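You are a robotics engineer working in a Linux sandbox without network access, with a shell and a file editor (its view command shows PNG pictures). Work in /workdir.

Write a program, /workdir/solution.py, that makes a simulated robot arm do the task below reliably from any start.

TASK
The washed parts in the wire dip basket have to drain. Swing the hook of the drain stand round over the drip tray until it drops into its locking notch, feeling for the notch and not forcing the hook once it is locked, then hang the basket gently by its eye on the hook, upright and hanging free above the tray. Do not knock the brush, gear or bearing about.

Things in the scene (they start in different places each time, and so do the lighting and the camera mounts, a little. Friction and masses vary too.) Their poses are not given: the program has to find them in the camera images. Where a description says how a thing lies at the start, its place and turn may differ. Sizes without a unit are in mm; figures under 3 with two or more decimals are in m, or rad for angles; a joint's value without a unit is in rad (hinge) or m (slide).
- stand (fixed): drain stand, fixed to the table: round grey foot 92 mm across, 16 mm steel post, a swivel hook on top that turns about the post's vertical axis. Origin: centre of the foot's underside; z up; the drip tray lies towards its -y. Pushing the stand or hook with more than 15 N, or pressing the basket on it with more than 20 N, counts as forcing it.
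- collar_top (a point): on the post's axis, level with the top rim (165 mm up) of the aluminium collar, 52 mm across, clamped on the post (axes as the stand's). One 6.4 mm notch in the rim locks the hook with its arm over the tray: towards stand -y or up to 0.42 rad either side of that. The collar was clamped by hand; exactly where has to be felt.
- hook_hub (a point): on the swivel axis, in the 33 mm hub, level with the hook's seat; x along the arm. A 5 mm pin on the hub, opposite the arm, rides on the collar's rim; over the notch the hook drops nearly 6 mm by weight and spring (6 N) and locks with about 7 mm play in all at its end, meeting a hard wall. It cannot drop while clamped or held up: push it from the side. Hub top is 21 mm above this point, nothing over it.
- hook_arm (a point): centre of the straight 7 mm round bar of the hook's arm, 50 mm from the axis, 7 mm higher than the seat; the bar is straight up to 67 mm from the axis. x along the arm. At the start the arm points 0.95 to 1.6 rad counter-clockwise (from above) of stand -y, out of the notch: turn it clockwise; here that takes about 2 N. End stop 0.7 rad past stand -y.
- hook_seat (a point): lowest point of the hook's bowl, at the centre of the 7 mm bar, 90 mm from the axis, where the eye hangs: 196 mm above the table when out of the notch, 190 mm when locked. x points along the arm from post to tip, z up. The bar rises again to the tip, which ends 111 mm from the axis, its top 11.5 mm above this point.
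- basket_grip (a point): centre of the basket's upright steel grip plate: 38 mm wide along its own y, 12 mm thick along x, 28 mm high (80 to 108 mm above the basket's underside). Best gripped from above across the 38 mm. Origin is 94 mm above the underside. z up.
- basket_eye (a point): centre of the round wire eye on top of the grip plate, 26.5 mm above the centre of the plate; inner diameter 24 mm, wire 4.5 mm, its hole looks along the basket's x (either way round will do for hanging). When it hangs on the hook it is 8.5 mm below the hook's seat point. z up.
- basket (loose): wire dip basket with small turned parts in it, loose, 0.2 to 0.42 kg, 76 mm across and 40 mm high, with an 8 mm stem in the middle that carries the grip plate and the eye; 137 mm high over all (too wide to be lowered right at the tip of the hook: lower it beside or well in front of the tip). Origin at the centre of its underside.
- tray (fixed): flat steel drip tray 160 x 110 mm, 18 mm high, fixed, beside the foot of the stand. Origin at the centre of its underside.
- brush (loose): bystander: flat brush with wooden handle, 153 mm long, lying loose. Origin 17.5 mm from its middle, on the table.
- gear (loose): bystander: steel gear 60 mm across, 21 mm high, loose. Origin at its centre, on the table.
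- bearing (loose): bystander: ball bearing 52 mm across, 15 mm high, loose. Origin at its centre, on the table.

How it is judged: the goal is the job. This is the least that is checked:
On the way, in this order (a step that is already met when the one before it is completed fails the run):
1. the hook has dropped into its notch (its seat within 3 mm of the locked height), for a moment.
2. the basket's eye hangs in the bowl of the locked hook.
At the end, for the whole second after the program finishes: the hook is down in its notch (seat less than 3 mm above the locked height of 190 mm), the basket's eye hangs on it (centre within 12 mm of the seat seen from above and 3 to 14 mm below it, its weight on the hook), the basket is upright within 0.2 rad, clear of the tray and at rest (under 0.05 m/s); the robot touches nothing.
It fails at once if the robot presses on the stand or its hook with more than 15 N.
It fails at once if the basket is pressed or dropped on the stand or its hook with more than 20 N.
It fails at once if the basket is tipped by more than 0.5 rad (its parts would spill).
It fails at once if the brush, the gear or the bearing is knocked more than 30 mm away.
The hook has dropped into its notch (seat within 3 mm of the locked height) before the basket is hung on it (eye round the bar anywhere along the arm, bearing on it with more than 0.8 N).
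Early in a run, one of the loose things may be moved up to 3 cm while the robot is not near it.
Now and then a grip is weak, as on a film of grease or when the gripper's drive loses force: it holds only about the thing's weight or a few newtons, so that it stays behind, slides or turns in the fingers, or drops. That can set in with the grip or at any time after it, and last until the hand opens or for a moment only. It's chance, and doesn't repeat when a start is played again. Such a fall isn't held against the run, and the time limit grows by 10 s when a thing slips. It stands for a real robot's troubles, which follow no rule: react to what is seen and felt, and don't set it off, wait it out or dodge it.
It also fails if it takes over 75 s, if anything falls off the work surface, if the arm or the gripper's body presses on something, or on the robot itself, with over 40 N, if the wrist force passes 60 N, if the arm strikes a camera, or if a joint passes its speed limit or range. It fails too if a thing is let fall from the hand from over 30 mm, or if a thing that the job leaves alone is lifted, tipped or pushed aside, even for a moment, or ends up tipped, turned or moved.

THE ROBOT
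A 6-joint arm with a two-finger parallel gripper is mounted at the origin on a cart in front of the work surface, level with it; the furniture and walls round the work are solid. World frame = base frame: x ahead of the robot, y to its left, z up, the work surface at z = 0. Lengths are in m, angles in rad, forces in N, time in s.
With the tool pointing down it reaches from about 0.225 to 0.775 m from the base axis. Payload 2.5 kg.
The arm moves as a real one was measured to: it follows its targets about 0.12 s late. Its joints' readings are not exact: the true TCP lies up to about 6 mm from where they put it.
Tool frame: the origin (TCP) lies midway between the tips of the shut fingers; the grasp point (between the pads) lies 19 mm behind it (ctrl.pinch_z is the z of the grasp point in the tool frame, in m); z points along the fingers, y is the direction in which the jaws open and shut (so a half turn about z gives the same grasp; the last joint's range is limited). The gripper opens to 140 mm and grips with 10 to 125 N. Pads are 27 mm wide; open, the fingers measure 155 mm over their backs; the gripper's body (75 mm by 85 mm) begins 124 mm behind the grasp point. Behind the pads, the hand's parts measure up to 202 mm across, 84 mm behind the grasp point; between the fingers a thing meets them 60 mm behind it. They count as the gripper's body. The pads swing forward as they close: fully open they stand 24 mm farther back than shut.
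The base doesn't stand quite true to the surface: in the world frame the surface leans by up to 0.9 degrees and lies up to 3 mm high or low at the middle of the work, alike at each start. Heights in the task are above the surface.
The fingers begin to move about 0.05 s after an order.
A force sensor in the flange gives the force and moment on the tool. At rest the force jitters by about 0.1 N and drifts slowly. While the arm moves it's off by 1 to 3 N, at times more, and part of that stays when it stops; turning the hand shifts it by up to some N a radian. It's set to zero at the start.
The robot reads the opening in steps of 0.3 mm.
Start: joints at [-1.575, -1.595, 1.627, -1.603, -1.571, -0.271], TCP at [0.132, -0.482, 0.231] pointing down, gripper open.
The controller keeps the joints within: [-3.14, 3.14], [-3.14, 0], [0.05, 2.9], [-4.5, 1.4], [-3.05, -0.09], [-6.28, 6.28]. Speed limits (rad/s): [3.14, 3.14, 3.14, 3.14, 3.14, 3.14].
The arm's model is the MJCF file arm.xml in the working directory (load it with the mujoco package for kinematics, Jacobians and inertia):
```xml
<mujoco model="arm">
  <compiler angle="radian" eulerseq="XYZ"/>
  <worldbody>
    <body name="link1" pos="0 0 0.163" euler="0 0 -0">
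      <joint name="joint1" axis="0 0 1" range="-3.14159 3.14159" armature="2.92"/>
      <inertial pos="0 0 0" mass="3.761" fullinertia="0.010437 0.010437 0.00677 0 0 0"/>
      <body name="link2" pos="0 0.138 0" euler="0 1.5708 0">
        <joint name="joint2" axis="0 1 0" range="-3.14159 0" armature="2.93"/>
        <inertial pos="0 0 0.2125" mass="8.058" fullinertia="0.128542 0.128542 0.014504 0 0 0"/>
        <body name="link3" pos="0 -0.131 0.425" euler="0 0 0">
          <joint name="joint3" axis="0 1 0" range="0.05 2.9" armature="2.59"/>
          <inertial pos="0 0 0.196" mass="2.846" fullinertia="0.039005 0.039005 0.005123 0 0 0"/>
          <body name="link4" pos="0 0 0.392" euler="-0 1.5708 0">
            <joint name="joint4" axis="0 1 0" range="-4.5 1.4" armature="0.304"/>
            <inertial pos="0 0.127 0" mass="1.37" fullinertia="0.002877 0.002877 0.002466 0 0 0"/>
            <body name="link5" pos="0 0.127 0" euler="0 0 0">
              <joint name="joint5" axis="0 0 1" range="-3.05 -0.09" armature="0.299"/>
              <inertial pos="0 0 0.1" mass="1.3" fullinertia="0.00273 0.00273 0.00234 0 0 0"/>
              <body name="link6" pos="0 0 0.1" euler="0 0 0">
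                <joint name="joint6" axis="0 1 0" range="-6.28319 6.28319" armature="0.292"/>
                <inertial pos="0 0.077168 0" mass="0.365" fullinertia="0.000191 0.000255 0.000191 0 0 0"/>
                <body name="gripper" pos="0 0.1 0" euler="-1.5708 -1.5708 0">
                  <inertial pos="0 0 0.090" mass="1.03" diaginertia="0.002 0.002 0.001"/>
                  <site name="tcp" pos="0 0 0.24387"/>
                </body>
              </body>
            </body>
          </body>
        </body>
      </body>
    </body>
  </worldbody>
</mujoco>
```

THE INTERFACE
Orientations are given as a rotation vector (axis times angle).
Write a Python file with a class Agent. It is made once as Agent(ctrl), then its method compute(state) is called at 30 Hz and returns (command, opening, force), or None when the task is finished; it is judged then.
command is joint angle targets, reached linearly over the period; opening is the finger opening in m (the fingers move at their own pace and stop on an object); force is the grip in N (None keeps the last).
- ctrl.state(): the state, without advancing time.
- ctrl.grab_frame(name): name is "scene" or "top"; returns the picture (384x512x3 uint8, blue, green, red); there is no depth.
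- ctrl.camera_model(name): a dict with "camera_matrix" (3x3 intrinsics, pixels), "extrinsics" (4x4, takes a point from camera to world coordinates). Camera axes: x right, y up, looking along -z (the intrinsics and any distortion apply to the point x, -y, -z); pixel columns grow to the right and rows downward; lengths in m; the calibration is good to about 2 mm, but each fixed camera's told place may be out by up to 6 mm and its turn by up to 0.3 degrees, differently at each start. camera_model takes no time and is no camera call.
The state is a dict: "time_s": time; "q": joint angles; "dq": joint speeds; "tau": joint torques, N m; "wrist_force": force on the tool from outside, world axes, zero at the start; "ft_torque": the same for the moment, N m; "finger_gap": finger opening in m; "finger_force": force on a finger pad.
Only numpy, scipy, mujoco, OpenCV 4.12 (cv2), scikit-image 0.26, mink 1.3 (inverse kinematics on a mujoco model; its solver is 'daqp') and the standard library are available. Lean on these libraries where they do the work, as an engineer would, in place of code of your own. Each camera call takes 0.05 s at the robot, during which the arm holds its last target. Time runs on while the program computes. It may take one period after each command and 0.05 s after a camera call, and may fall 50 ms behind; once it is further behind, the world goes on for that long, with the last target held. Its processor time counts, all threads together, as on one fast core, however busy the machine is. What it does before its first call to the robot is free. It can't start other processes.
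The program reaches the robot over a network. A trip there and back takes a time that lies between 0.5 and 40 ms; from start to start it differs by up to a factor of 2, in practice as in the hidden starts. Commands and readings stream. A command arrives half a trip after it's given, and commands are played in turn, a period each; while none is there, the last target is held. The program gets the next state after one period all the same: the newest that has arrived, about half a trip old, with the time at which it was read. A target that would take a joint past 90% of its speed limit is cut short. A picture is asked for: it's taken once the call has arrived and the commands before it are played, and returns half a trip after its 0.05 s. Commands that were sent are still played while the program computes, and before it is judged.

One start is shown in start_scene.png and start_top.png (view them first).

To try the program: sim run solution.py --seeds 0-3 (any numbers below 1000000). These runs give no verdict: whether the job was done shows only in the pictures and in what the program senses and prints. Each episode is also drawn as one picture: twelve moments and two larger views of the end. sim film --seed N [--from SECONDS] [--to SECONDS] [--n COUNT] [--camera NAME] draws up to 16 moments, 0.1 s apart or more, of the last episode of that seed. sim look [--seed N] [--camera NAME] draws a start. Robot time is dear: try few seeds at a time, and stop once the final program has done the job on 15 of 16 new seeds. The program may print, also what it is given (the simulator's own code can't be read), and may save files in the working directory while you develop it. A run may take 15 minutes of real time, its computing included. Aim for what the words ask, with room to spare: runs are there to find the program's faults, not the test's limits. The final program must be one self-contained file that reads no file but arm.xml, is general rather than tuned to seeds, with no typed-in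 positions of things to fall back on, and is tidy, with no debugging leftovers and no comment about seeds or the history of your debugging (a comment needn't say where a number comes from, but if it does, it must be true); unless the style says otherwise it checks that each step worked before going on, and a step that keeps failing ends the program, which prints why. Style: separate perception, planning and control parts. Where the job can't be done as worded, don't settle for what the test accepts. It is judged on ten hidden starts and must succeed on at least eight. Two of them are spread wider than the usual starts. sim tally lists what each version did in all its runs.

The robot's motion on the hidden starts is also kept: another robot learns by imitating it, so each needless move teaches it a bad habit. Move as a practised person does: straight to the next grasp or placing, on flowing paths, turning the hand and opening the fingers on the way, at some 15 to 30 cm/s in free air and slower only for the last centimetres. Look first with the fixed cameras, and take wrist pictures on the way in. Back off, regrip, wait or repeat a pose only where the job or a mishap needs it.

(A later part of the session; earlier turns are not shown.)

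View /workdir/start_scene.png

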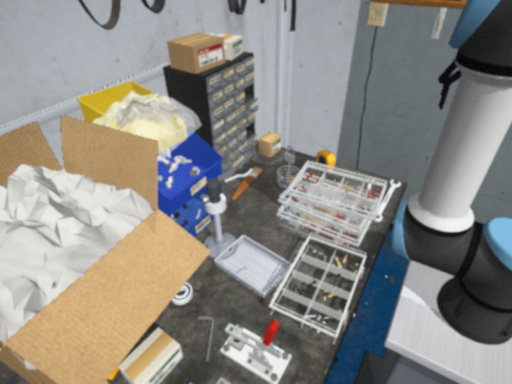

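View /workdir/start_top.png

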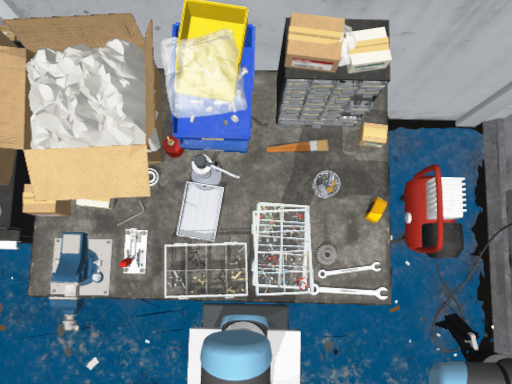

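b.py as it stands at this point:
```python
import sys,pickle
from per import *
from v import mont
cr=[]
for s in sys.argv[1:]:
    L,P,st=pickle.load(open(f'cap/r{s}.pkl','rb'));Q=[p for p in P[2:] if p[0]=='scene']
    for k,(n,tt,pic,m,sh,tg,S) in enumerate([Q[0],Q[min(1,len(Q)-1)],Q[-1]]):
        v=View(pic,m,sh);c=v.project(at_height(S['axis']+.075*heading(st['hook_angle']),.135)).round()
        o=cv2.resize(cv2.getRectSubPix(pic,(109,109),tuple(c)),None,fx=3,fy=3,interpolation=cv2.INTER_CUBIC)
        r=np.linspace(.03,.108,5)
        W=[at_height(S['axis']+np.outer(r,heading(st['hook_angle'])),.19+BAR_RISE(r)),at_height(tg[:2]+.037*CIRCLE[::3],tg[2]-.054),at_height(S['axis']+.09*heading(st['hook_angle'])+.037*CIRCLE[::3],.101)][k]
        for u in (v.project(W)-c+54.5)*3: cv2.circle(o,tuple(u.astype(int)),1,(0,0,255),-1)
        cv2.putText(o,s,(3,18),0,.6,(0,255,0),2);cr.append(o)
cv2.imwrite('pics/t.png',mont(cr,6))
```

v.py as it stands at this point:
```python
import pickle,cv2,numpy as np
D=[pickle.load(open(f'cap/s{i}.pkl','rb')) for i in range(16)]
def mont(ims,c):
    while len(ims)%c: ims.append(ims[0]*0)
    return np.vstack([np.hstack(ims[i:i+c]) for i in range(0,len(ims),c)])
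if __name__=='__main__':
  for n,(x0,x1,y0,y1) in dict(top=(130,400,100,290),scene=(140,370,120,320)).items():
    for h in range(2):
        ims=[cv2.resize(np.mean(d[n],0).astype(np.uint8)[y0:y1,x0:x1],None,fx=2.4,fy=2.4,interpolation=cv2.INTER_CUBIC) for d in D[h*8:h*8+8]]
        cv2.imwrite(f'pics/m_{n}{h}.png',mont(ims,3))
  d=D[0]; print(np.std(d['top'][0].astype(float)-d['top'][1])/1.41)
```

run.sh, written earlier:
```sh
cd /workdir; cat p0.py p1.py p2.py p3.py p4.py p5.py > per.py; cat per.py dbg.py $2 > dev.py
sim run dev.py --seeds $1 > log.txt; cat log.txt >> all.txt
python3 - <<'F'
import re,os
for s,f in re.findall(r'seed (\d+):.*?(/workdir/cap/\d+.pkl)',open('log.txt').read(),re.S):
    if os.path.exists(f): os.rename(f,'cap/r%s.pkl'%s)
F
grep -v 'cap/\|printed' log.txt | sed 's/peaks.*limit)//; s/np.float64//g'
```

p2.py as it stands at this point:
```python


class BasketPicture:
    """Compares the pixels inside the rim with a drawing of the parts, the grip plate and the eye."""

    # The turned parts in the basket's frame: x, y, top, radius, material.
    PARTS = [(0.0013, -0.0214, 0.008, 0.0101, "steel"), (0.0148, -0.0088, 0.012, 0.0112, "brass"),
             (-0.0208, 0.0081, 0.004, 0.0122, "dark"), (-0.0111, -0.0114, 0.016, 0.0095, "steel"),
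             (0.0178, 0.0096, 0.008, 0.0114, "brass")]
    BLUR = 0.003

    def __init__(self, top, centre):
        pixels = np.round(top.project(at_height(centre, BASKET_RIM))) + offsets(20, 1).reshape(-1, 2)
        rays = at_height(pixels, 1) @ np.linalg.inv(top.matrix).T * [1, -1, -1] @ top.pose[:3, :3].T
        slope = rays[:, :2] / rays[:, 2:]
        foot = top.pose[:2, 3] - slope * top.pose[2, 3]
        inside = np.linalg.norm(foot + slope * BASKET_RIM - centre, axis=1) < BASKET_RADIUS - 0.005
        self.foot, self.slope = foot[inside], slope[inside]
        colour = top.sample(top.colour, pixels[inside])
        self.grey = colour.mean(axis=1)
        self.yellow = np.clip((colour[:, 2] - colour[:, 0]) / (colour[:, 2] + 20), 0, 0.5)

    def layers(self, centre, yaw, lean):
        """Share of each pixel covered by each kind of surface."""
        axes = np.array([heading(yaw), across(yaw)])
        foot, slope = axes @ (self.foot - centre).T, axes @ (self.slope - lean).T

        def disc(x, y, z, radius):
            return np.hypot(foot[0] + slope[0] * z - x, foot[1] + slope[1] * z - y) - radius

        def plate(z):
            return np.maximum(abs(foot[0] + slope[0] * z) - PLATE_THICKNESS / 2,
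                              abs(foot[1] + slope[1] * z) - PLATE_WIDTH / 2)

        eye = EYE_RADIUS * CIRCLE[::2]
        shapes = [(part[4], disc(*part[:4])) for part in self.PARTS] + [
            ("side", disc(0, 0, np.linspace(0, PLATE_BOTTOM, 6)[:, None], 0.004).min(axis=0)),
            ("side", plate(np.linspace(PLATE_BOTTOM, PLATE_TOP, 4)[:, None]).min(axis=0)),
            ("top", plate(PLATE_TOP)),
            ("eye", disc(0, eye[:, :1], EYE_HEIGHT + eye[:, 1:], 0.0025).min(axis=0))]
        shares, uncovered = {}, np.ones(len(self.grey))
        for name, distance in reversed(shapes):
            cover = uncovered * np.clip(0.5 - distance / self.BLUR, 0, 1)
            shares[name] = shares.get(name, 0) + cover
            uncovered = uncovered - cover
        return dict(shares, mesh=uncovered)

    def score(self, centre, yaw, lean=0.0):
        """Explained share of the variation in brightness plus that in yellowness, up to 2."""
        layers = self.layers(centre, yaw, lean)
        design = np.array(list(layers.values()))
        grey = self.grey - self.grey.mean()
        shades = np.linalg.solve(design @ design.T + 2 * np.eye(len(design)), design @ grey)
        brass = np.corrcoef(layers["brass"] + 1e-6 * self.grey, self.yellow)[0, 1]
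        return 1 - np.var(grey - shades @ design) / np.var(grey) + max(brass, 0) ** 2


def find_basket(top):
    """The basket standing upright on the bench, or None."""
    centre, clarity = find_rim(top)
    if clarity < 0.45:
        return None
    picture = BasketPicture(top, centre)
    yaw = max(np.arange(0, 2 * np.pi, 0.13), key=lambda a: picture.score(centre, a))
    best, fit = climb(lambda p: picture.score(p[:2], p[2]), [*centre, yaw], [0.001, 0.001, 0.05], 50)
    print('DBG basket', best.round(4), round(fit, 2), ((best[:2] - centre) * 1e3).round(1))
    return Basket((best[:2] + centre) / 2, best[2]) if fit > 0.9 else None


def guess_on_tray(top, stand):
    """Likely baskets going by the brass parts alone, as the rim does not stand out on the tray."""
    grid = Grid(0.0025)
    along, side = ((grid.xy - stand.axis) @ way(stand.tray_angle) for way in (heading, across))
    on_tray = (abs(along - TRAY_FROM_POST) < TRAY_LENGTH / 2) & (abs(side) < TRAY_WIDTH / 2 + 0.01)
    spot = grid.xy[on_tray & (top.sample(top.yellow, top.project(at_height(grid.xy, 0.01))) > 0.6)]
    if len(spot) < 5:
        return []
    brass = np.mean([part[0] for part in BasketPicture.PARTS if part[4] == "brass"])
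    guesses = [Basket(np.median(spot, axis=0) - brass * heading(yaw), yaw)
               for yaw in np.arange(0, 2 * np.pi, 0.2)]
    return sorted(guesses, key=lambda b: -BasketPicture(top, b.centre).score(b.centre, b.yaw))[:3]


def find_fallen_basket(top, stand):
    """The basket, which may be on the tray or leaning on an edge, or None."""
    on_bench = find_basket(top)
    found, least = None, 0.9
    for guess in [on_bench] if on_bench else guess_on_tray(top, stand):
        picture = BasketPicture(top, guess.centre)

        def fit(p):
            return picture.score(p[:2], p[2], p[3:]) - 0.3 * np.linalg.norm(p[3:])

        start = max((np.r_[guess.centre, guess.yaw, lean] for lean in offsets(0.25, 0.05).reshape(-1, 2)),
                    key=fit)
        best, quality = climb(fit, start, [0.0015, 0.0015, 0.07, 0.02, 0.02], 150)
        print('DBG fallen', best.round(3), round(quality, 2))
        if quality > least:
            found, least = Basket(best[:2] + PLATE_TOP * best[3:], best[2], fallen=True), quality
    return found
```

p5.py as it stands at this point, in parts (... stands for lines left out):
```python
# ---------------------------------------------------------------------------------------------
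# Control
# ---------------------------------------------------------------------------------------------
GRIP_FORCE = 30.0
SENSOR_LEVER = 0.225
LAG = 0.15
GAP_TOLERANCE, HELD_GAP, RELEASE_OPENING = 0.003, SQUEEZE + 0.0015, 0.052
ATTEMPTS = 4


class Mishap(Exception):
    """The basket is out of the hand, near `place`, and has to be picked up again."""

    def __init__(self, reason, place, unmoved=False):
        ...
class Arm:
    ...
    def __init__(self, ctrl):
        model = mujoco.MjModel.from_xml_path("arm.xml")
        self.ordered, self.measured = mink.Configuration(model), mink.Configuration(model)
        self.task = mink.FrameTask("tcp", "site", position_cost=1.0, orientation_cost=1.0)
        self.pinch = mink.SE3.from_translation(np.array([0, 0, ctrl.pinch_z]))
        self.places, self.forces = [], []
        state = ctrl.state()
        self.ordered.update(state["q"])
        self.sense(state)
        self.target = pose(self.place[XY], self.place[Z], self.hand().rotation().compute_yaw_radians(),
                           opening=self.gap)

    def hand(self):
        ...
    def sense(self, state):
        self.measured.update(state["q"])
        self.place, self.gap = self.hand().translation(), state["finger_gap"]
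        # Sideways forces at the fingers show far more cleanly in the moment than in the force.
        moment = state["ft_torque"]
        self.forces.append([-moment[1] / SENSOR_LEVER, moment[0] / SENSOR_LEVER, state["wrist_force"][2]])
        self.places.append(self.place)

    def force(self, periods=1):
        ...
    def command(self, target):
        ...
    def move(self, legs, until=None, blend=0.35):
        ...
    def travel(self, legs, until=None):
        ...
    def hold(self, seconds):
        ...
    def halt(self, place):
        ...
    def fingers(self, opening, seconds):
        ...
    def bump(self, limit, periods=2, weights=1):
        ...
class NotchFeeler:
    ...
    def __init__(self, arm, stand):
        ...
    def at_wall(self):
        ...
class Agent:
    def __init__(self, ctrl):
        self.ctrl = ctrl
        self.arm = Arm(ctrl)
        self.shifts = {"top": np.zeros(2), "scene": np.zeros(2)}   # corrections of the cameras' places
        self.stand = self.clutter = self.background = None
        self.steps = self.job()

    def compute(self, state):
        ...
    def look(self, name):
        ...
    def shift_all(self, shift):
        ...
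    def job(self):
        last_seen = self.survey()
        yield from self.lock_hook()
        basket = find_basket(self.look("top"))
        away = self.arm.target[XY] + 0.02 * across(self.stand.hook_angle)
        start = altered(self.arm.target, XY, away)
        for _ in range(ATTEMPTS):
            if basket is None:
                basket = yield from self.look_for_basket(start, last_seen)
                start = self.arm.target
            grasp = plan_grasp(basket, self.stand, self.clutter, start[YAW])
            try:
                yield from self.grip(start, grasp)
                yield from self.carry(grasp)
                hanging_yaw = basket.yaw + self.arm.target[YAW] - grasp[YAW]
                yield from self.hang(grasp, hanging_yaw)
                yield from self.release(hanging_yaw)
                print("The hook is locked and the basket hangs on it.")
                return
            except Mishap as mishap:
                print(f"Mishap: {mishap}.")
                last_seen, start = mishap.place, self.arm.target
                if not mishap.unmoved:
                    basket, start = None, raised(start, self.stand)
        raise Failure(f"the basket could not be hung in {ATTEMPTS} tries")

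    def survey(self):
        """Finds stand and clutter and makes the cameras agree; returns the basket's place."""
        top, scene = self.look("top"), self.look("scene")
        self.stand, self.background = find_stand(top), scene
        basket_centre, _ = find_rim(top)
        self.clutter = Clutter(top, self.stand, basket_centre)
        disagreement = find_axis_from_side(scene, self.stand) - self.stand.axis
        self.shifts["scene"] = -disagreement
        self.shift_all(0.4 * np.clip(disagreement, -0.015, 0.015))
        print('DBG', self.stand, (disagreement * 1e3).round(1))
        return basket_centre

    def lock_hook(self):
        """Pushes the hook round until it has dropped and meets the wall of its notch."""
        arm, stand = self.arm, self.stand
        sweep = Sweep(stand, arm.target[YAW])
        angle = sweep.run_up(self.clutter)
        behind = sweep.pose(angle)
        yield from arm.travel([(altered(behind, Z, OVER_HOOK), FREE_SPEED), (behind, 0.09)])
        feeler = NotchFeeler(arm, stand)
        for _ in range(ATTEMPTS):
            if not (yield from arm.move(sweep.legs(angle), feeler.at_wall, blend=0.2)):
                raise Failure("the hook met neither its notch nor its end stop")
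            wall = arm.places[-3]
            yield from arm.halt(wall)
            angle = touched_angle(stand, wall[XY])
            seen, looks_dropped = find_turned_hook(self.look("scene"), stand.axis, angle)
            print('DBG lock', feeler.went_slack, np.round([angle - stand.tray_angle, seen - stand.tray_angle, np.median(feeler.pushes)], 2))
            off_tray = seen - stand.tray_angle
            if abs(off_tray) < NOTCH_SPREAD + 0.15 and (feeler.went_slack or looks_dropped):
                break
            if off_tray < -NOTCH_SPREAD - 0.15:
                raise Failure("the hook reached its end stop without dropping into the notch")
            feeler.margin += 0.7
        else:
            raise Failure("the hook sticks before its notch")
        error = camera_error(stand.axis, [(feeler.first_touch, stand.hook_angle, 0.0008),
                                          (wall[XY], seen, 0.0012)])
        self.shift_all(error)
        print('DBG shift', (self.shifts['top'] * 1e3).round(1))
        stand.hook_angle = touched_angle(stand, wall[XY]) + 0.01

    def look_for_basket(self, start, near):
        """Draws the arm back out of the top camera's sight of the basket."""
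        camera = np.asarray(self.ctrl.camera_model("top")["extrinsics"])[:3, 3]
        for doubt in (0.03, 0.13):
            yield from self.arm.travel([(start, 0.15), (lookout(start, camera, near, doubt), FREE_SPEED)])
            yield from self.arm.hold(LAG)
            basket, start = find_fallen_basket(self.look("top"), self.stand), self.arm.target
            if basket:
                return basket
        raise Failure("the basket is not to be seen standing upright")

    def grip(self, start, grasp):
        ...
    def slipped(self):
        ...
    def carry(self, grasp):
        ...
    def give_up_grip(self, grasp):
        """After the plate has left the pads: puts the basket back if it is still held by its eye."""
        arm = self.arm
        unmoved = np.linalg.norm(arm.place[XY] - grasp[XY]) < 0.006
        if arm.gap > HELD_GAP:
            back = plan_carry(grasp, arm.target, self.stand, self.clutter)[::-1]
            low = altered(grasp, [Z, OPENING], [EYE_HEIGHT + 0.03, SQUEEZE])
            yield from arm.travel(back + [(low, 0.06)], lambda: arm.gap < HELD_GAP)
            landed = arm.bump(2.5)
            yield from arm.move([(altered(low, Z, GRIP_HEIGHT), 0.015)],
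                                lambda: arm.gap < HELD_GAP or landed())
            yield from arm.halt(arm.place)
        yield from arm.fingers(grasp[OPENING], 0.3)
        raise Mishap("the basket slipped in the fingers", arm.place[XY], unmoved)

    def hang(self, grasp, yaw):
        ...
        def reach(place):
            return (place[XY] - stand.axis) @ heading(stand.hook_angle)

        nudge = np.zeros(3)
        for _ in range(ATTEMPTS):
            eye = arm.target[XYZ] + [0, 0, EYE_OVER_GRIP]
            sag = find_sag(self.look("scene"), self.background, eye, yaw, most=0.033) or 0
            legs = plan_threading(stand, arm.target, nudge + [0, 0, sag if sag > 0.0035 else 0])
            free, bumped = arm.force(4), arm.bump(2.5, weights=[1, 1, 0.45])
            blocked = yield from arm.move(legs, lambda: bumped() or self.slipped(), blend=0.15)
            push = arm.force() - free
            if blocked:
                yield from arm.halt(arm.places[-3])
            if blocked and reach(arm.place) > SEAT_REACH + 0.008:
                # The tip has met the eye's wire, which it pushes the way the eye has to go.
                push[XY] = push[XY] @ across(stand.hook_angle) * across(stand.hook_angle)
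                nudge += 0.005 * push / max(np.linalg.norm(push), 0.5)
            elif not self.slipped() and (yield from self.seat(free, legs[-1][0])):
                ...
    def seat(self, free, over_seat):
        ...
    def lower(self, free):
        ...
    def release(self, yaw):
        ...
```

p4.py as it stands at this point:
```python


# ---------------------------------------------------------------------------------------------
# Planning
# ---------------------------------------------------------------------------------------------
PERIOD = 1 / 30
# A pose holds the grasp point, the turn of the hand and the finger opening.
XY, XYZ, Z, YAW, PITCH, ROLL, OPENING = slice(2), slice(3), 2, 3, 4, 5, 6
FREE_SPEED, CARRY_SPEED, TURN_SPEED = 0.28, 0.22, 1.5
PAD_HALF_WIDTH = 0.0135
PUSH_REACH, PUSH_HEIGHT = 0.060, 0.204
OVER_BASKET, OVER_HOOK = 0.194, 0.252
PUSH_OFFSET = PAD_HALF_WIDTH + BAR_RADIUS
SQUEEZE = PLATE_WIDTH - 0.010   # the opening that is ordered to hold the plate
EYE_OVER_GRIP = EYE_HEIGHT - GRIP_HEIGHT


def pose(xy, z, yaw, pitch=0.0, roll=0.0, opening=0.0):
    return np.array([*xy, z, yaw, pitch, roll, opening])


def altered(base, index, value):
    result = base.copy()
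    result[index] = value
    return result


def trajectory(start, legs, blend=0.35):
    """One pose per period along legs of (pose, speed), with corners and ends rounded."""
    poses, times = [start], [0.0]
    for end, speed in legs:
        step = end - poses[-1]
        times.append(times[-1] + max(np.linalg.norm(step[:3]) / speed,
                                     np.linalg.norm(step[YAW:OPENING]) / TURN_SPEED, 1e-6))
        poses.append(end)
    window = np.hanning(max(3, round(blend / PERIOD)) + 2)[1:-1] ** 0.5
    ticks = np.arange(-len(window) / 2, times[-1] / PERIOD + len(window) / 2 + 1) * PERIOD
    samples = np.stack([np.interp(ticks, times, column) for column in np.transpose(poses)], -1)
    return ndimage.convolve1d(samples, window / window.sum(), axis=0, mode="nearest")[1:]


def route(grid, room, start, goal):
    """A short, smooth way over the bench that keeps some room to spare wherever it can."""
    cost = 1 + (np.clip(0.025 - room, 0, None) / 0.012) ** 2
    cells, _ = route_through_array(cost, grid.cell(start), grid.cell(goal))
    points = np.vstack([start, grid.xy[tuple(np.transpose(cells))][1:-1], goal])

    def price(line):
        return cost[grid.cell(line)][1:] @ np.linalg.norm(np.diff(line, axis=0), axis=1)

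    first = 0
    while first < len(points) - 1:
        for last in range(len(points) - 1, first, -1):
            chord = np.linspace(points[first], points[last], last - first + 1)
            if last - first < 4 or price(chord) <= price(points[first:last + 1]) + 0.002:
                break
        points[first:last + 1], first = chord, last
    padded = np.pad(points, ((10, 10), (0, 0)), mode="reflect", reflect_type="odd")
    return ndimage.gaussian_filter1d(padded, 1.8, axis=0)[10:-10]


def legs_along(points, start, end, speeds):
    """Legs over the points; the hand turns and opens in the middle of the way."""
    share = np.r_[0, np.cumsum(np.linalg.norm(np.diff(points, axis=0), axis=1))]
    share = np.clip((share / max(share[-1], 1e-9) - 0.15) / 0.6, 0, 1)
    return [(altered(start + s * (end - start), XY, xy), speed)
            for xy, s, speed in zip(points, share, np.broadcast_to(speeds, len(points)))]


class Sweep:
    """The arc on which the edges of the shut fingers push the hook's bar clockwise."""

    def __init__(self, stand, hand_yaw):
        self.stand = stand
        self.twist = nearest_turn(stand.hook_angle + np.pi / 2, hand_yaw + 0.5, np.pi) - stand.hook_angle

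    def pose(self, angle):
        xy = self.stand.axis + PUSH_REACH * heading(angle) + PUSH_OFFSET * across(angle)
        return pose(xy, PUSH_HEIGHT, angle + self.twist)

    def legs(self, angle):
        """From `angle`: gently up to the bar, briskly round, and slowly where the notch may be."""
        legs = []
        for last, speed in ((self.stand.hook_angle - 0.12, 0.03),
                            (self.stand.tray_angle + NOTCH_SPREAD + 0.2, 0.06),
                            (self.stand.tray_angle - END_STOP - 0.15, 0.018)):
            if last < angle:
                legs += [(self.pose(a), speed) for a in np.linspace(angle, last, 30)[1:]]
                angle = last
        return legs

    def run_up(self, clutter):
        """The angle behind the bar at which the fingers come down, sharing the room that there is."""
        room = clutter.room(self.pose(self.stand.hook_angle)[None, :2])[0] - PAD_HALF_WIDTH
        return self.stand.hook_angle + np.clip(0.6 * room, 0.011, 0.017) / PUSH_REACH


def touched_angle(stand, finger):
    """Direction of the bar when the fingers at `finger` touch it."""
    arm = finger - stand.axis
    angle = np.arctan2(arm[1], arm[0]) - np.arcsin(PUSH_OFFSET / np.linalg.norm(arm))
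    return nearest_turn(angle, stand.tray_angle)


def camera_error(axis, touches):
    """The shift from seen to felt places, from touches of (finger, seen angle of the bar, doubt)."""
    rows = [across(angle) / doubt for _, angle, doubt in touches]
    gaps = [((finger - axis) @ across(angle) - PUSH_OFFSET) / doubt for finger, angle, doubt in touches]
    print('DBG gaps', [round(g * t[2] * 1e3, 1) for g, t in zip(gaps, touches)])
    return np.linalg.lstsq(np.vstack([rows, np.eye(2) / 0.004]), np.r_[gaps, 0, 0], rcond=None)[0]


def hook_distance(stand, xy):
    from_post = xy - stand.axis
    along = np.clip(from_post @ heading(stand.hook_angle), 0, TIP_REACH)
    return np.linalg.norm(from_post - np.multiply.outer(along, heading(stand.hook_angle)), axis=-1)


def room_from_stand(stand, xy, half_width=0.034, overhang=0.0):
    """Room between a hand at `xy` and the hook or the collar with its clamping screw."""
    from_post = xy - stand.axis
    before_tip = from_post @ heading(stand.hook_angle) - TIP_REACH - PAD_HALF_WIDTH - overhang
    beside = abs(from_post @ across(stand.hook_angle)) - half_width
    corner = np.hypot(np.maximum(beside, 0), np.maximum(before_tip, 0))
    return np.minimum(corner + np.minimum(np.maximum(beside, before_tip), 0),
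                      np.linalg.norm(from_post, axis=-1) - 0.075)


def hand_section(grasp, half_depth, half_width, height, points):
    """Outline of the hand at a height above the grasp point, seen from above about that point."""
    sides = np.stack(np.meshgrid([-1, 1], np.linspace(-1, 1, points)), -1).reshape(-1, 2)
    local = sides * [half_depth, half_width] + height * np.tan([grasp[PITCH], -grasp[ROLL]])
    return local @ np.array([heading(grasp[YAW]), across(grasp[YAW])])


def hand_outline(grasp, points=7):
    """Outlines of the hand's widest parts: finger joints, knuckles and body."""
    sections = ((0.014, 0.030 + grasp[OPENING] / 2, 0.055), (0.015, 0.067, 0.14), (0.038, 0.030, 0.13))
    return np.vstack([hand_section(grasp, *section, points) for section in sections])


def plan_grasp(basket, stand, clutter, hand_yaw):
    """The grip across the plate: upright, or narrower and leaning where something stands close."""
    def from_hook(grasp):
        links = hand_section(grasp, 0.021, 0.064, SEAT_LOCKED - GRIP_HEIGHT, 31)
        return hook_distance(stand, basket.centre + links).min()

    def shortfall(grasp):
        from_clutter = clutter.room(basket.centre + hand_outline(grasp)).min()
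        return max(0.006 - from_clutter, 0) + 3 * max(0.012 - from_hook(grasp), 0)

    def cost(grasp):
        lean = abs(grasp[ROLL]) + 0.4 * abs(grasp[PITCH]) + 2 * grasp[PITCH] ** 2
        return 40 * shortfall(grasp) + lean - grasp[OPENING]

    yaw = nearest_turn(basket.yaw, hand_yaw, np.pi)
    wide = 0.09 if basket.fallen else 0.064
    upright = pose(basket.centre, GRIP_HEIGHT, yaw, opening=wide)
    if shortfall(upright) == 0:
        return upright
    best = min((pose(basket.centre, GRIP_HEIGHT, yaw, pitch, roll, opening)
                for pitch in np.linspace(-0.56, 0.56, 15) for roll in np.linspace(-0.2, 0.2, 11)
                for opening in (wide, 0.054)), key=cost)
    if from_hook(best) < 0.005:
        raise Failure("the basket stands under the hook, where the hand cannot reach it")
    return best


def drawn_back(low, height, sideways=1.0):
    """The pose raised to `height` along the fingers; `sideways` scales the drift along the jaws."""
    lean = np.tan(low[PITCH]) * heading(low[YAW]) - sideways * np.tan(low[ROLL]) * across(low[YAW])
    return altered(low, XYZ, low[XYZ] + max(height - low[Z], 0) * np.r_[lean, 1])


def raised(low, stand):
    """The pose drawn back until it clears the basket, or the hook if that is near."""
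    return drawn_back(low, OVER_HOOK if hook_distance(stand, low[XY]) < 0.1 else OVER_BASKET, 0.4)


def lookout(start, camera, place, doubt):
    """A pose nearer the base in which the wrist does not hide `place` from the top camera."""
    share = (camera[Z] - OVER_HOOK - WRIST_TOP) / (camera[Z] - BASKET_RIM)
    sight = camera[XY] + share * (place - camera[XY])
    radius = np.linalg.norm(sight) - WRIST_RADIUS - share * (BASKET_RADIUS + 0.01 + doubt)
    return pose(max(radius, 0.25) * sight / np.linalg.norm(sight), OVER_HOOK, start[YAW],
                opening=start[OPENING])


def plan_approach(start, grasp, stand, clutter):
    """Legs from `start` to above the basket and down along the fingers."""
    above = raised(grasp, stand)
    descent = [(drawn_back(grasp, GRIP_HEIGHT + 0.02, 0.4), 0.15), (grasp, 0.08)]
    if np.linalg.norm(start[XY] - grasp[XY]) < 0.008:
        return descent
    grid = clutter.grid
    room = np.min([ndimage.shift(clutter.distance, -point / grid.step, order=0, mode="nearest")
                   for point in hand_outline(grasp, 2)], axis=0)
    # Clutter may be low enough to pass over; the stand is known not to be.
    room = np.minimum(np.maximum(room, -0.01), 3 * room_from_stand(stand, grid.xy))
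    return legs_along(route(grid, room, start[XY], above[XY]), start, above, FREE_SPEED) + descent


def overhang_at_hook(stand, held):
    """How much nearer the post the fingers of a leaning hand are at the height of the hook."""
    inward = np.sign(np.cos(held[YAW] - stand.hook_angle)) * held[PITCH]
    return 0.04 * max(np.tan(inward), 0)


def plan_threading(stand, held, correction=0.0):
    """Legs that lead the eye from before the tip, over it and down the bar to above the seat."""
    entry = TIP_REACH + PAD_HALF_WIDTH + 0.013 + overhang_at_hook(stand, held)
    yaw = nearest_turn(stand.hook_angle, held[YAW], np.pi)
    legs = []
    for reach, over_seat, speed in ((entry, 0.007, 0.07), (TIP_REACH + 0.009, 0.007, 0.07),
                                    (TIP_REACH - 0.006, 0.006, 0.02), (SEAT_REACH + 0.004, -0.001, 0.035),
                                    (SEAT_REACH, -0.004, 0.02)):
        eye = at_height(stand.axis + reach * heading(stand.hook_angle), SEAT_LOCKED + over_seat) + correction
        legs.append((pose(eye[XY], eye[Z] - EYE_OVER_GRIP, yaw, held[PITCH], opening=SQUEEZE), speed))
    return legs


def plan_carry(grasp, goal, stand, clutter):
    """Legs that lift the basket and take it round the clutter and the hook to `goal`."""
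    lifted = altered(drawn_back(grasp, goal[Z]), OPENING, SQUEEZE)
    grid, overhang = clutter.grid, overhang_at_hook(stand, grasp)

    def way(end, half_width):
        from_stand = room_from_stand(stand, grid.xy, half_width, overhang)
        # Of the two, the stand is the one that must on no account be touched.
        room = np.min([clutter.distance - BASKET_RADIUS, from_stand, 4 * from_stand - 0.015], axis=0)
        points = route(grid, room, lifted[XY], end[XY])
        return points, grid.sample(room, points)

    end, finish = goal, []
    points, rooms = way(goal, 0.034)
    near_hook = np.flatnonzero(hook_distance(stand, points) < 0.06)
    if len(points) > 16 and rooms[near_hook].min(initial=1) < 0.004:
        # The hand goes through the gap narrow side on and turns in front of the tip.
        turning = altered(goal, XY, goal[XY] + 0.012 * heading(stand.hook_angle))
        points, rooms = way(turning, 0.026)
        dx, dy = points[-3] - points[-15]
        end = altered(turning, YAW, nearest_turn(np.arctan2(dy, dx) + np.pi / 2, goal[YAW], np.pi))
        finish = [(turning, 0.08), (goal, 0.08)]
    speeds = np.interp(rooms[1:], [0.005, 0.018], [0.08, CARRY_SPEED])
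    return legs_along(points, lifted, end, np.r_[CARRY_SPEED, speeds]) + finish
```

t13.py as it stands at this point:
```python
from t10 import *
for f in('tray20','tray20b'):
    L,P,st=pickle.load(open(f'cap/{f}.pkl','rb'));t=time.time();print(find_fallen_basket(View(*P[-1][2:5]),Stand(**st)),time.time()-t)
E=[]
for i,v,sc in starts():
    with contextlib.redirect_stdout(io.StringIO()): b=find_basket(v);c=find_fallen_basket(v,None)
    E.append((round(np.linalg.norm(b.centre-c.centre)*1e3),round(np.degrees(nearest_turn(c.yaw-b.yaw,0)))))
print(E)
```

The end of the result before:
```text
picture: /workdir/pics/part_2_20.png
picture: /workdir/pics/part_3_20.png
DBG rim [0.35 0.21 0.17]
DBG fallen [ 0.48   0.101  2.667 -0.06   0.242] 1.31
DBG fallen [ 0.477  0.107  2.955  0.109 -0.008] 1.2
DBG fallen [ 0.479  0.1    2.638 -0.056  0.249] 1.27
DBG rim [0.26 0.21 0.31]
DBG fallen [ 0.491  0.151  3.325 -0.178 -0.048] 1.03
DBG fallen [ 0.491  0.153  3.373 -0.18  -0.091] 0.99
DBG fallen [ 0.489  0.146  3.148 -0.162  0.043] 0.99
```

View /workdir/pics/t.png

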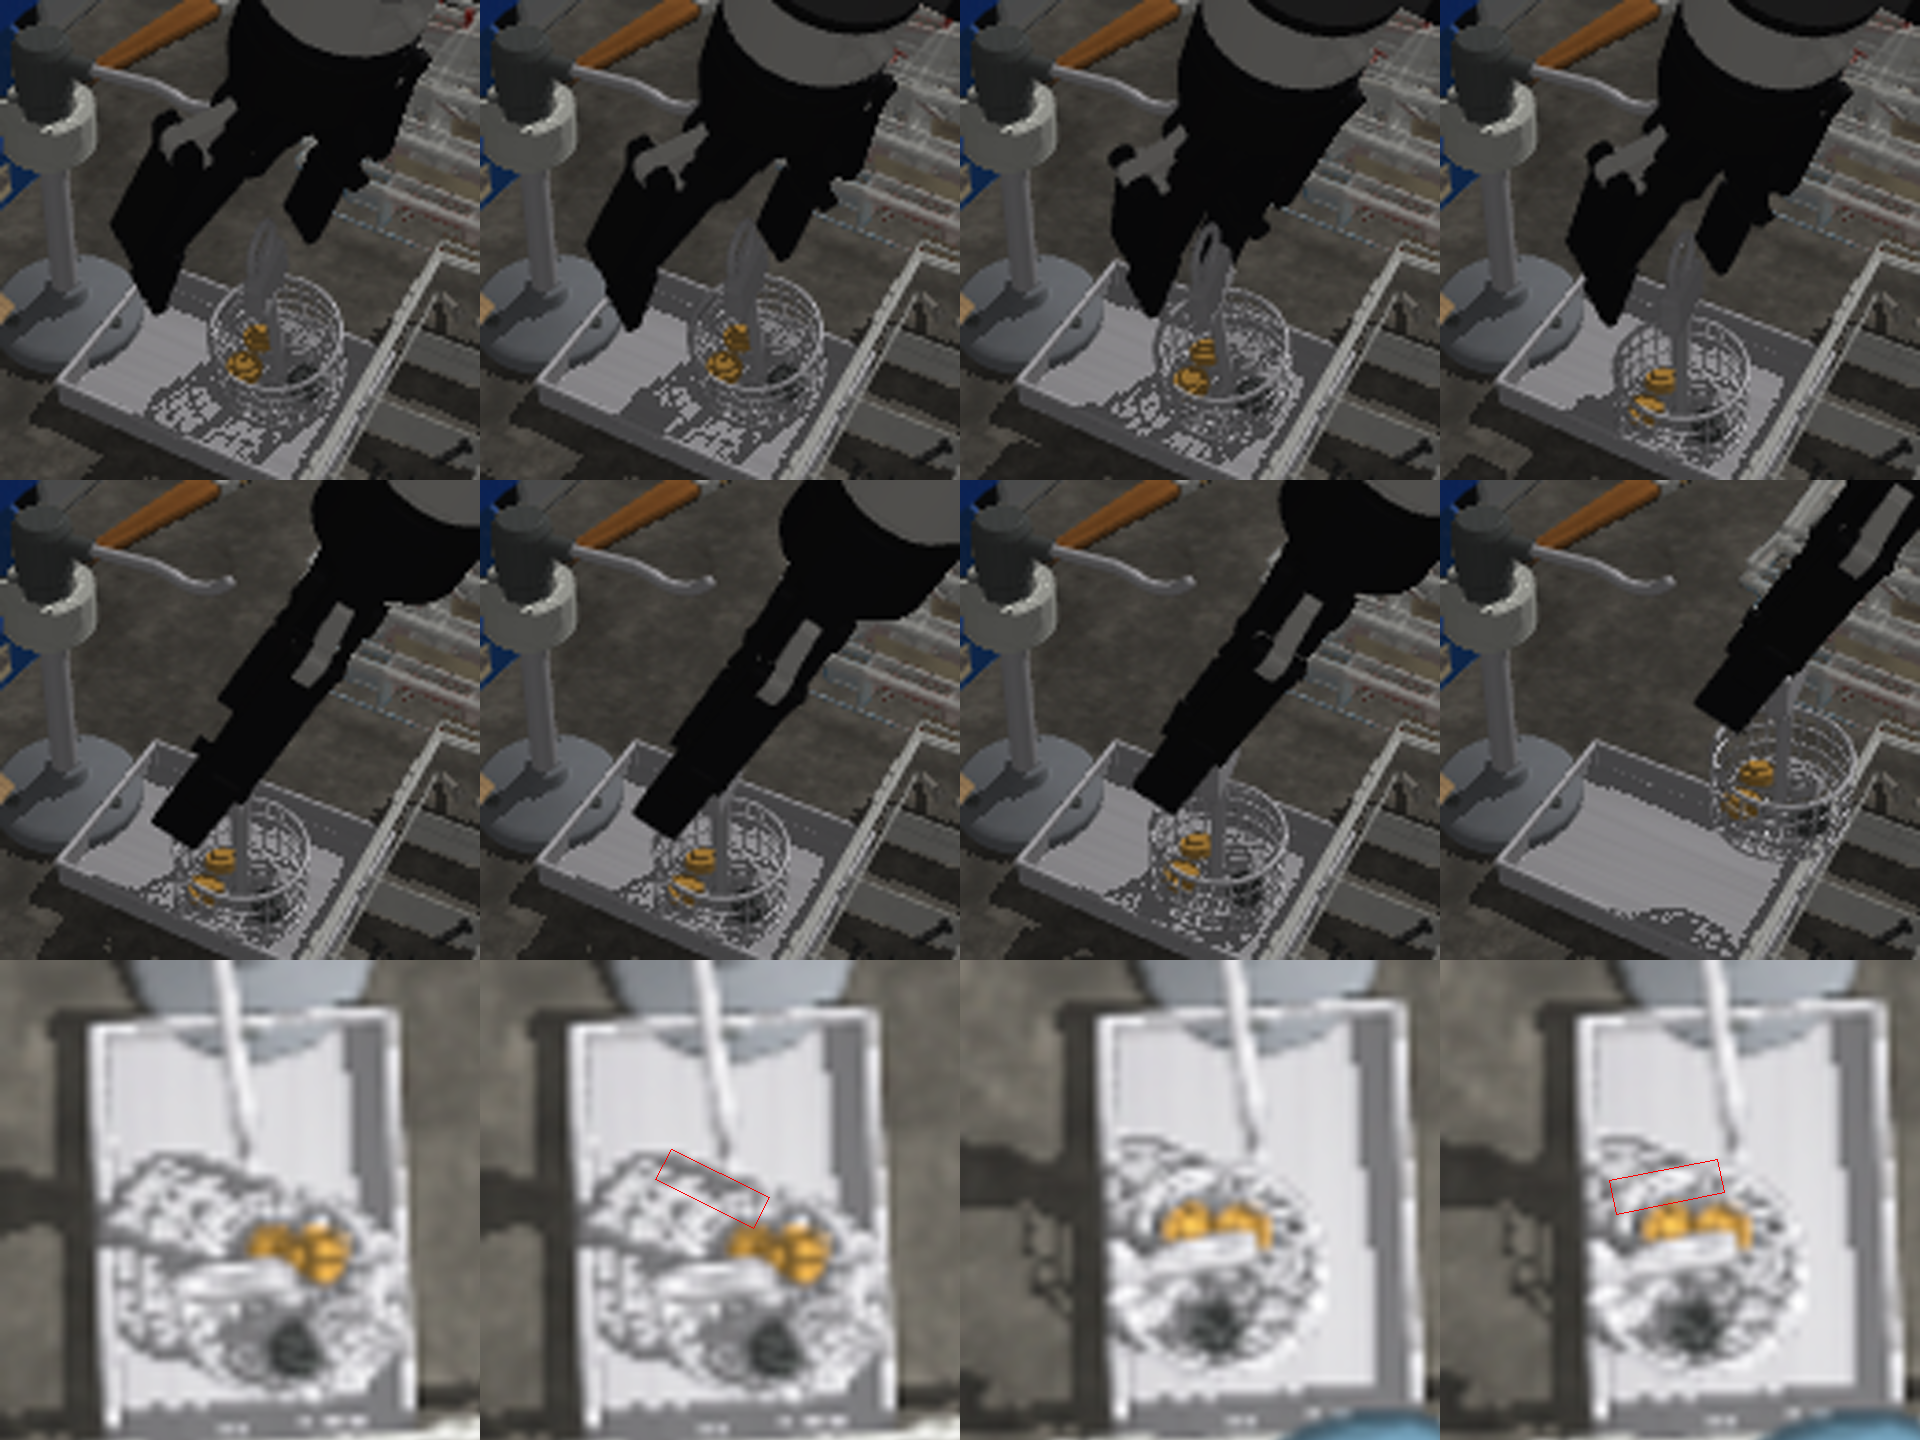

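```bash
cd /workdir; cp cap/r20.pkl cap/tray20c.pkl; python3 - <<'E'
def rep(s,a,b):
    assert a in s,a
    return s.replace(a,b)
s=open('p2.py').read()
s=rep(s,'def guess_on_tray(top, stand):','def guess_on_tray(top, background, stand):')
s=rep(s,'going by the brass parts alone, as','going by the parts in it, as')
a=s.index('    guesses = [Basket(');b=s.index('def find_fallen')
s=s[:a]+'''    changed = cv2.dilate((abs(top.white - background.white) > 0.1).astype(np.float32), np.ones((3, 3)))

    def likeness(guess):
        picture = BasketPicture(top, guess.centre)
        inside = top.project(at_height(guess.centre + 0.8 * BASKET_RADIUS * CIRCLE, BASKET_RIM / 2))
        dark = picture.layers(guess.centre, guess.yaw, 0.0)["dark"]
        darkness = dark @ (picture.grey.mean() - picture.grey) / (dark.sum() + 5) / picture.grey.std()
        return picture.score(guess.centre, guess.yaw) + 2 * top.sample(changed, inside).mean() + 0.3 * darkness

    guesses = [Basket(np.median(spot, axis=0) - brass * heading(yaw), yaw)
               for yaw in np.arange(0, 2 * np.pi, 0.2)]
    return sorted(guesses, key=likeness)[-2:]


'''+s[b:]
s=rep(s,'find_fallen_basket(top, stand)','find_fallen_basket(top, background, stand)')
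s=rep(s,'else guess_on_tray(top, stand)','else guess_on_tray(top, background, stand)')
s=rep(s,'None, 0.9\n','None, 0.8\n')
open('p2.py','w').write(s)
s=open('p5.py').read()
s=rep(s,'self.background = None','self.first_views = None')
s=rep(s,'self.stand, self.background = find_stand(top), scene','self.first_views = {"top": top, "scene": scene}\n        self.stand = find_stand(top)')
s=rep(s,'self.background','self.first_views["scene"]')
s=rep(s,'''            basket, start = find_fallen_basket(self.look("top"), self.stand), self.arm.target
            if basket:
                return basket
''','''            basket = find_fallen_basket(self.look("top"), self.first_views["top"], self.stand)
            if basket:
                return basket
            start = self.arm.target
''')
s=rep(s,'self.places, self.forces = [], []','self.places, self.forces, self.gaps = [], [], []')
s=rep(s,'        self.places.append(self.place)\n','        self.places.append(self.place)\n        self.gaps.append(self.gap)\n')
s=rep(s,'''        unmoved = np.linalg.norm(arm.place[XY] - grasp[XY]) < 0.006
''','')
s=rep(s,'''        yield from arm.fingers(grasp[OPENING], 0.3)
        raise Mishap("the basket slipped in the fingers", arm.place[XY], unmoved)
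''','''        last_held = arm.places[np.flatnonzero(np.array(arm.gaps) > HELD_GAP)[-1]][XY]
        yield from arm.fingers(grasp[OPENING], 0.3)
        raise Mishap("the basket slipped in the fingers", last_held,
                     unmoved=np.linalg.norm(last_held - grasp[XY]) < 0.006)
''')
s=rep(s,'''                last_seen, start = mishap.place, self.arm.target
''','''                last_seen, start, basket.fallen = mishap.place, self.arm.target, True
''')
s=rep(s,'''        for _ in range(ATTEMPTS):
            eye =''','''        for attempt in range(ATTEMPTS):
            eye =''')
a=s.index("                # The tip has met");b=s.index("            elif not self.slipped()")
s=s[:a]+"                nudge = next_nudge(stand, nudge, push, attempt)\n"+s[b:]
s=rep(s,'ATTEMPTS = 4','ATTEMPTS = 5')
open('p5.py','w').write(s)
s=open('p4.py').read()
s=rep(s,'''grasp[XY]) < 0.008:
        return descent
''','''grasp[XY]) < 0.03 and start[Z] < above[Z]:
        return [(drawn_back(grasp, start[Z], 0.4), 0.08), (grasp, 0.08)]
''')
s=rep(s,'def plan_carry','''def next_nudge(stand, nudge, push, attempt):
    """Where to try after the tip met the eye's wire: the way it pushed, or else to either side."""
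    along = at_height(heading(stand.hook_angle), 0.0)
    aside = push - push @ along * along
    if np.linalg.norm(aside) > 0.5 * abs(push @ along):
        return nudge + 0.004 * aside / max(np.linalg.norm(aside), 0.5)
    return at_height(0.007 * (-1) ** attempt * (1 + attempt // 2) * across(stand.hook_angle), 0.0)


def plan_carry''')
open('p4.py','w').write(s)
E
cat p0.py p1.py p2.py p3.py p4.py p5.py > per.py; python3 - <<'E'
import pickle
from per import *
for f in('tray20','tray20b','tray20c'):
    L,P,st=pickle.load(open(f'cap/{f}.pkl','rb'))
    for p in [p for p in P if p[0]=='top'][2:]: print(find_fallen_basket(View(*p[2:5]),View(*P[0][2:5]),Stand(**st)))
E
for m in tray:20 block:0; do (echo "MODE='${m%:*}'"; cat inj.py) > i.py; echo == $m; bash run.sh ${m#*:} i.py | grep -v 'DBG [sS]tand\|gaps\|DBG hook\|shift\|DBG rim'; done; python3 b.py 20 0 4
```

View /workdir/pics/t.png

```text
DBG rim [0.22 0.35 0.11]
DBG fallen [ 0.448  0.109  6.373 -0.031  0.199] 1.46
DBG fallen [ 0.448  0.109  0.088 -0.03   0.198] 1.46
Basket(centre=array([0.44448588, 0.130861  ]), yaw=np.float64(6.372720874642417), fallen=True)
DBG rim [0.36 0.22 0.31]
DBG fallen [ 0.448  0.109  6.373 -0.03   0.198] 1.46
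DBG fallen [ 0.448  0.109  0.087 -0.03   0.199] 1.46
Basket(centre=array([0.4445023 , 0.13083969]), yaw=np.float64(6.373157405867951), fallen=True)
DBG rim [0.23 0.35 0.16]
DBG fallen [ 0.444  0.107  6.382 -0.028  0.217] 1.47
DBG fallen [ 0.444  0.107  0.099 -0.028  0.218] 1.47
Basket(centre=array([0.44095387, 0.13058104]), yaw=np.float64(6.382168458829339), fallen=True)
DBG rim [0.35 0.21 0.17]
DBG fallen [ 0.444  0.107  6.38  -0.03   0.217] 1.47
DBG fallen [ 0.444  0.107  0.096 -0.03   0.217] 1.47
Basket(centre=array([0.44091941, 0.13060254]), yaw=np.float64(6.380058549972541), fallen=True)
DBG rim [0.26 0.21 0.31]
DBG fallen [ 0.45   0.142  0.124 -0.023 -0.007] 1.48
DBG fallen [ 0.45   0.142  0.127 -0.024 -0.01 ] 1.47
Basket(centre=array([0.44719897, 0.14077445]), yaw=np.float64(0.12382762312508283), fallen=True)
== tray:20
seed 20: ran (27.92 s, 0.65 s of it while the program computed)
  : {'wrist_N': 6.23, 'joint_speed': 0.34}
    DBG lock True [0.03 0.07 1.93]
    DBG basket [ 0.6071 -0.1646  0.7273] 1.43 [ 0.1 -0.3]
    DBG grasp [ 0.607 -0.164  0.094 -2.414  0.     0.     0.064] 0.0371
    DBG sag [-2. -3.] 1.08
    INJECT 13.225
    DBG retry True 0.1262458196620379 [ 0.03736903 -0.31033025  2.8020921 ] [ 5.20752507e-05 -4.40378426e-04  3.97534338e-03]
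    Mishap: the basket slipped in the fingers.
    DBG fallen [ 0.444  0.107  6.396 -0.031  0.223] 1.48
    DBG fallen [ 0.444  0.107  0.115 -0.032  0.222] 1.46
    DBG grasp [ 0.441  0.131  0.094 -3.029  0.16   0.     0.09 ] 0.04134
    DBG sag [-4. -3.] 0.46
    DBG retry True 0.10732317832218671 [-3.19834581 -0.67841468 -1.99990271] [ 6.92585231e-05 -5.85690112e-04 -3.95628239e-03]
    DBG sag [-6. -4.] 0.44
    DBG seat True -14.8
    DBG sag [-6. -8.] 1.1
    The hook is locked and the basket hangs on it.
seed 20 drawn, picture: /workdir/pics/film_94_20.png
1 run
== block:0
seed 0: ran (25.24 s, 0.36 s of it while the program computed)
  : {'wrist_N': 27.87, 'joint_speed': 0.59}
    DBG lock True [ 0.02 -0.01  2.07]
    DBG basket [ 0.6158 -0.1233  5.3933] 1.44 [ 1.1 -0.6]
    DBG grasp [ 0.615 -0.123  0.094 -0.89   0.     0.     0.064] 0.0371
    Mishap: the basket slipped in the fingers.
    DBG grasp [ 0.615 -0.123  0.094 -0.89   0.     0.     0.09 ] 0.0371
    DBG sag [-2.  0.] 0.84
    DBG retry True 0.10895624227039453 [-11.61258325   2.18179988   0.1012912 ] [-0.00131068 -0.0068762   0.        ]
    DBG sag [-2. -1.] 0.88
    DBG retry True 0.12318412958812892 [-25.11454257   4.53038376   1.82045135] [0.00131068 0.0068762  0.        ]
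    DBG sag [-4. -2.] 0.92
    DBG seat True -8.6
    DBG sag [ 8. 16.] 0.94
    The hook is locked and the basket hangs on it.
seed 0 drawn, picture: /workdir/pics/film_95_0.png
1 run
```

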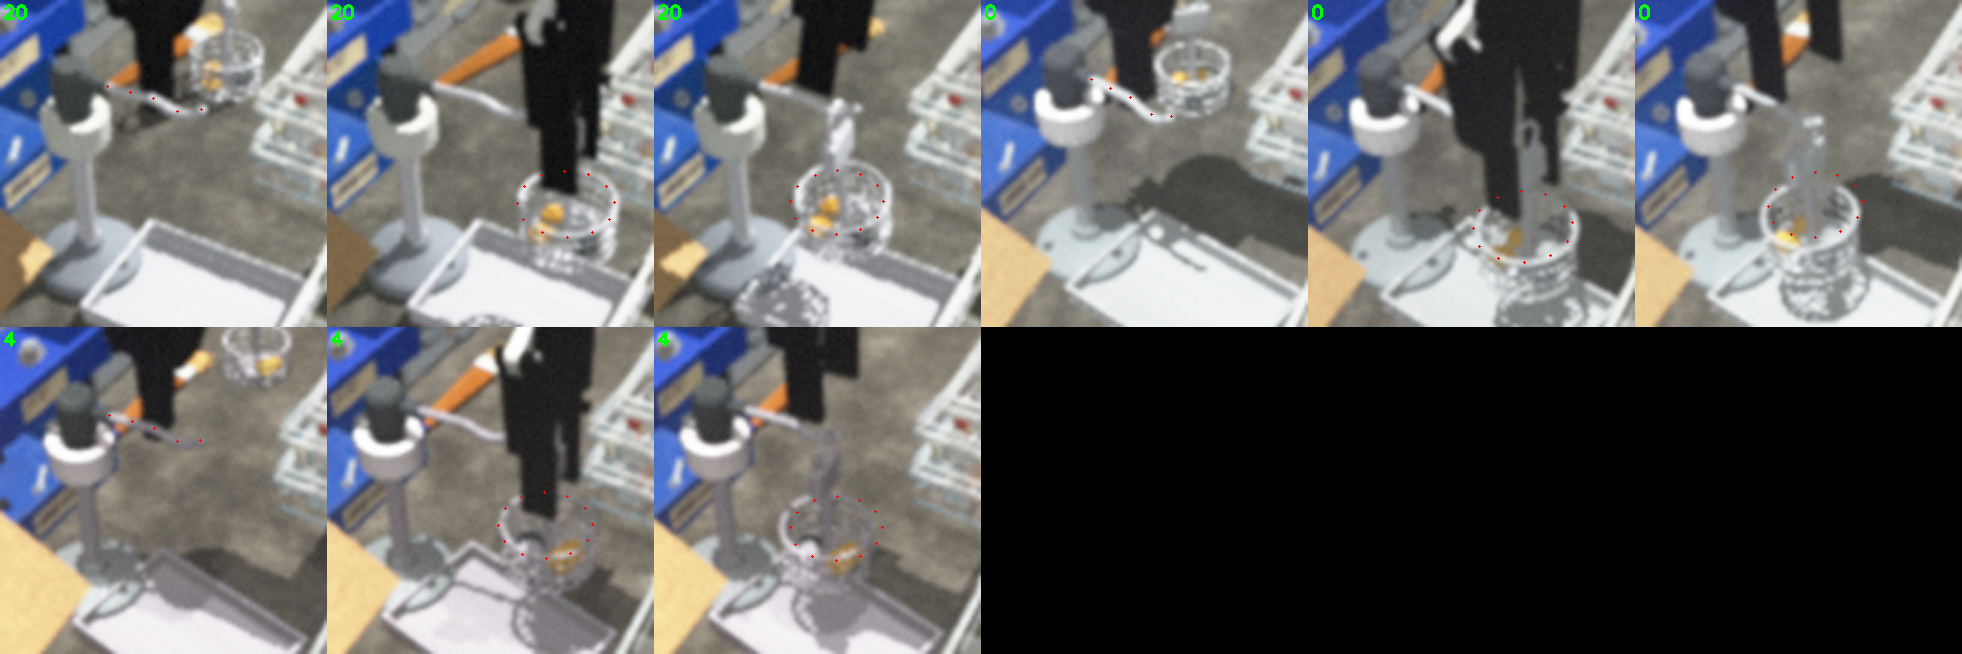

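```bash
cd /workdir; sim film --seed 20 --from 26.3 --to 27.9 --n 16 --camera scene; sim film --seed 25 --from 19.2 --to 20.75 --n 16 --camera scene; sim film --seed 111 --from 18.6 --to 20.2 --n 16 --camera scene; python3 - <<'E'
import glob,os,cv2,numpy as np
from v import mont
o=[]
for f in sorted(glob.glob('pics/part*'),key=os.path.getmtime)[-3:]:
    im=cv2.imread(f);h,w=im.shape[0]//4,im.shape[1]//4;c=[]
    for k in range(16):
        t=im[k//4*h:(k//4+1)*h,k%4*w:(k%4+1)*w][int(.46*h):int(.72*h),int(.44*w):int(.58*w)].astype(float);y=np.clip((t[...,1]-t[...,0])/(t[...,1]+20)-.15,0,1)*(t[...,1]>.62*t[...,2]);y[:int(.09*h)]=0
        c.append([(y*g).sum()/y.sum() for g in np.indices(y.shape)]);o.append(cv2.resize(t,(120,166)).astype(np.uint8))
    print(im.shape,(c-np.mean(c,0)).round(1).T)
cv2.imwrite('pics/t.png',mont(o,16))
E
```

View /workdir/pics/t.png

```text
picture: /workdir/pics/part_4_20.png
picture: /workdir/pics/part_5_25.png
picture: /workdir/pics/part_6_111.png
(900, 1200, 3) [[ 1.  -0.6 -1.5 -1.3 -0.5  1.6  2.3  0.1 -1.  -0.8  0.8  2.2  0.9 -0.4
  -1.5 -1.3]
 [-1.1  0.2  1.2  1.2  0.4 -0.9 -1.6 -0.2  0.6  0.7 -0.5 -1.5 -0.9  0.1
   1.1  1.2]]
(900, 1200, 3) [[ 0.2 -0.8 -1.  -0.2  1.   1.2  0.7 -0.5 -1.  -0.8  0.4  1.2  1.   0.1
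  -0.7 -0.5]
 [-0.5  1.6  1.7  0.4 -1.6 -2.1 -1.1  0.8  1.7  1.3 -0.3 -1.9 -2.1 -0.2
   1.3  0.9]]
(900, 1200, 3) [[ 0.   0.2  0.1 -0.  -0.  -0.1 -0.1  0.1  0.1 -0.  -0.1 -0.1  0.   0.2
  -0.1 -0. ]
 [-0.2 -0.3  0.1  0.1  0.2  0.1  0.1 -0.  -0.3  0.1  0.1  0.2 -0.1 -0.3
  -0.1  0.1]]
```

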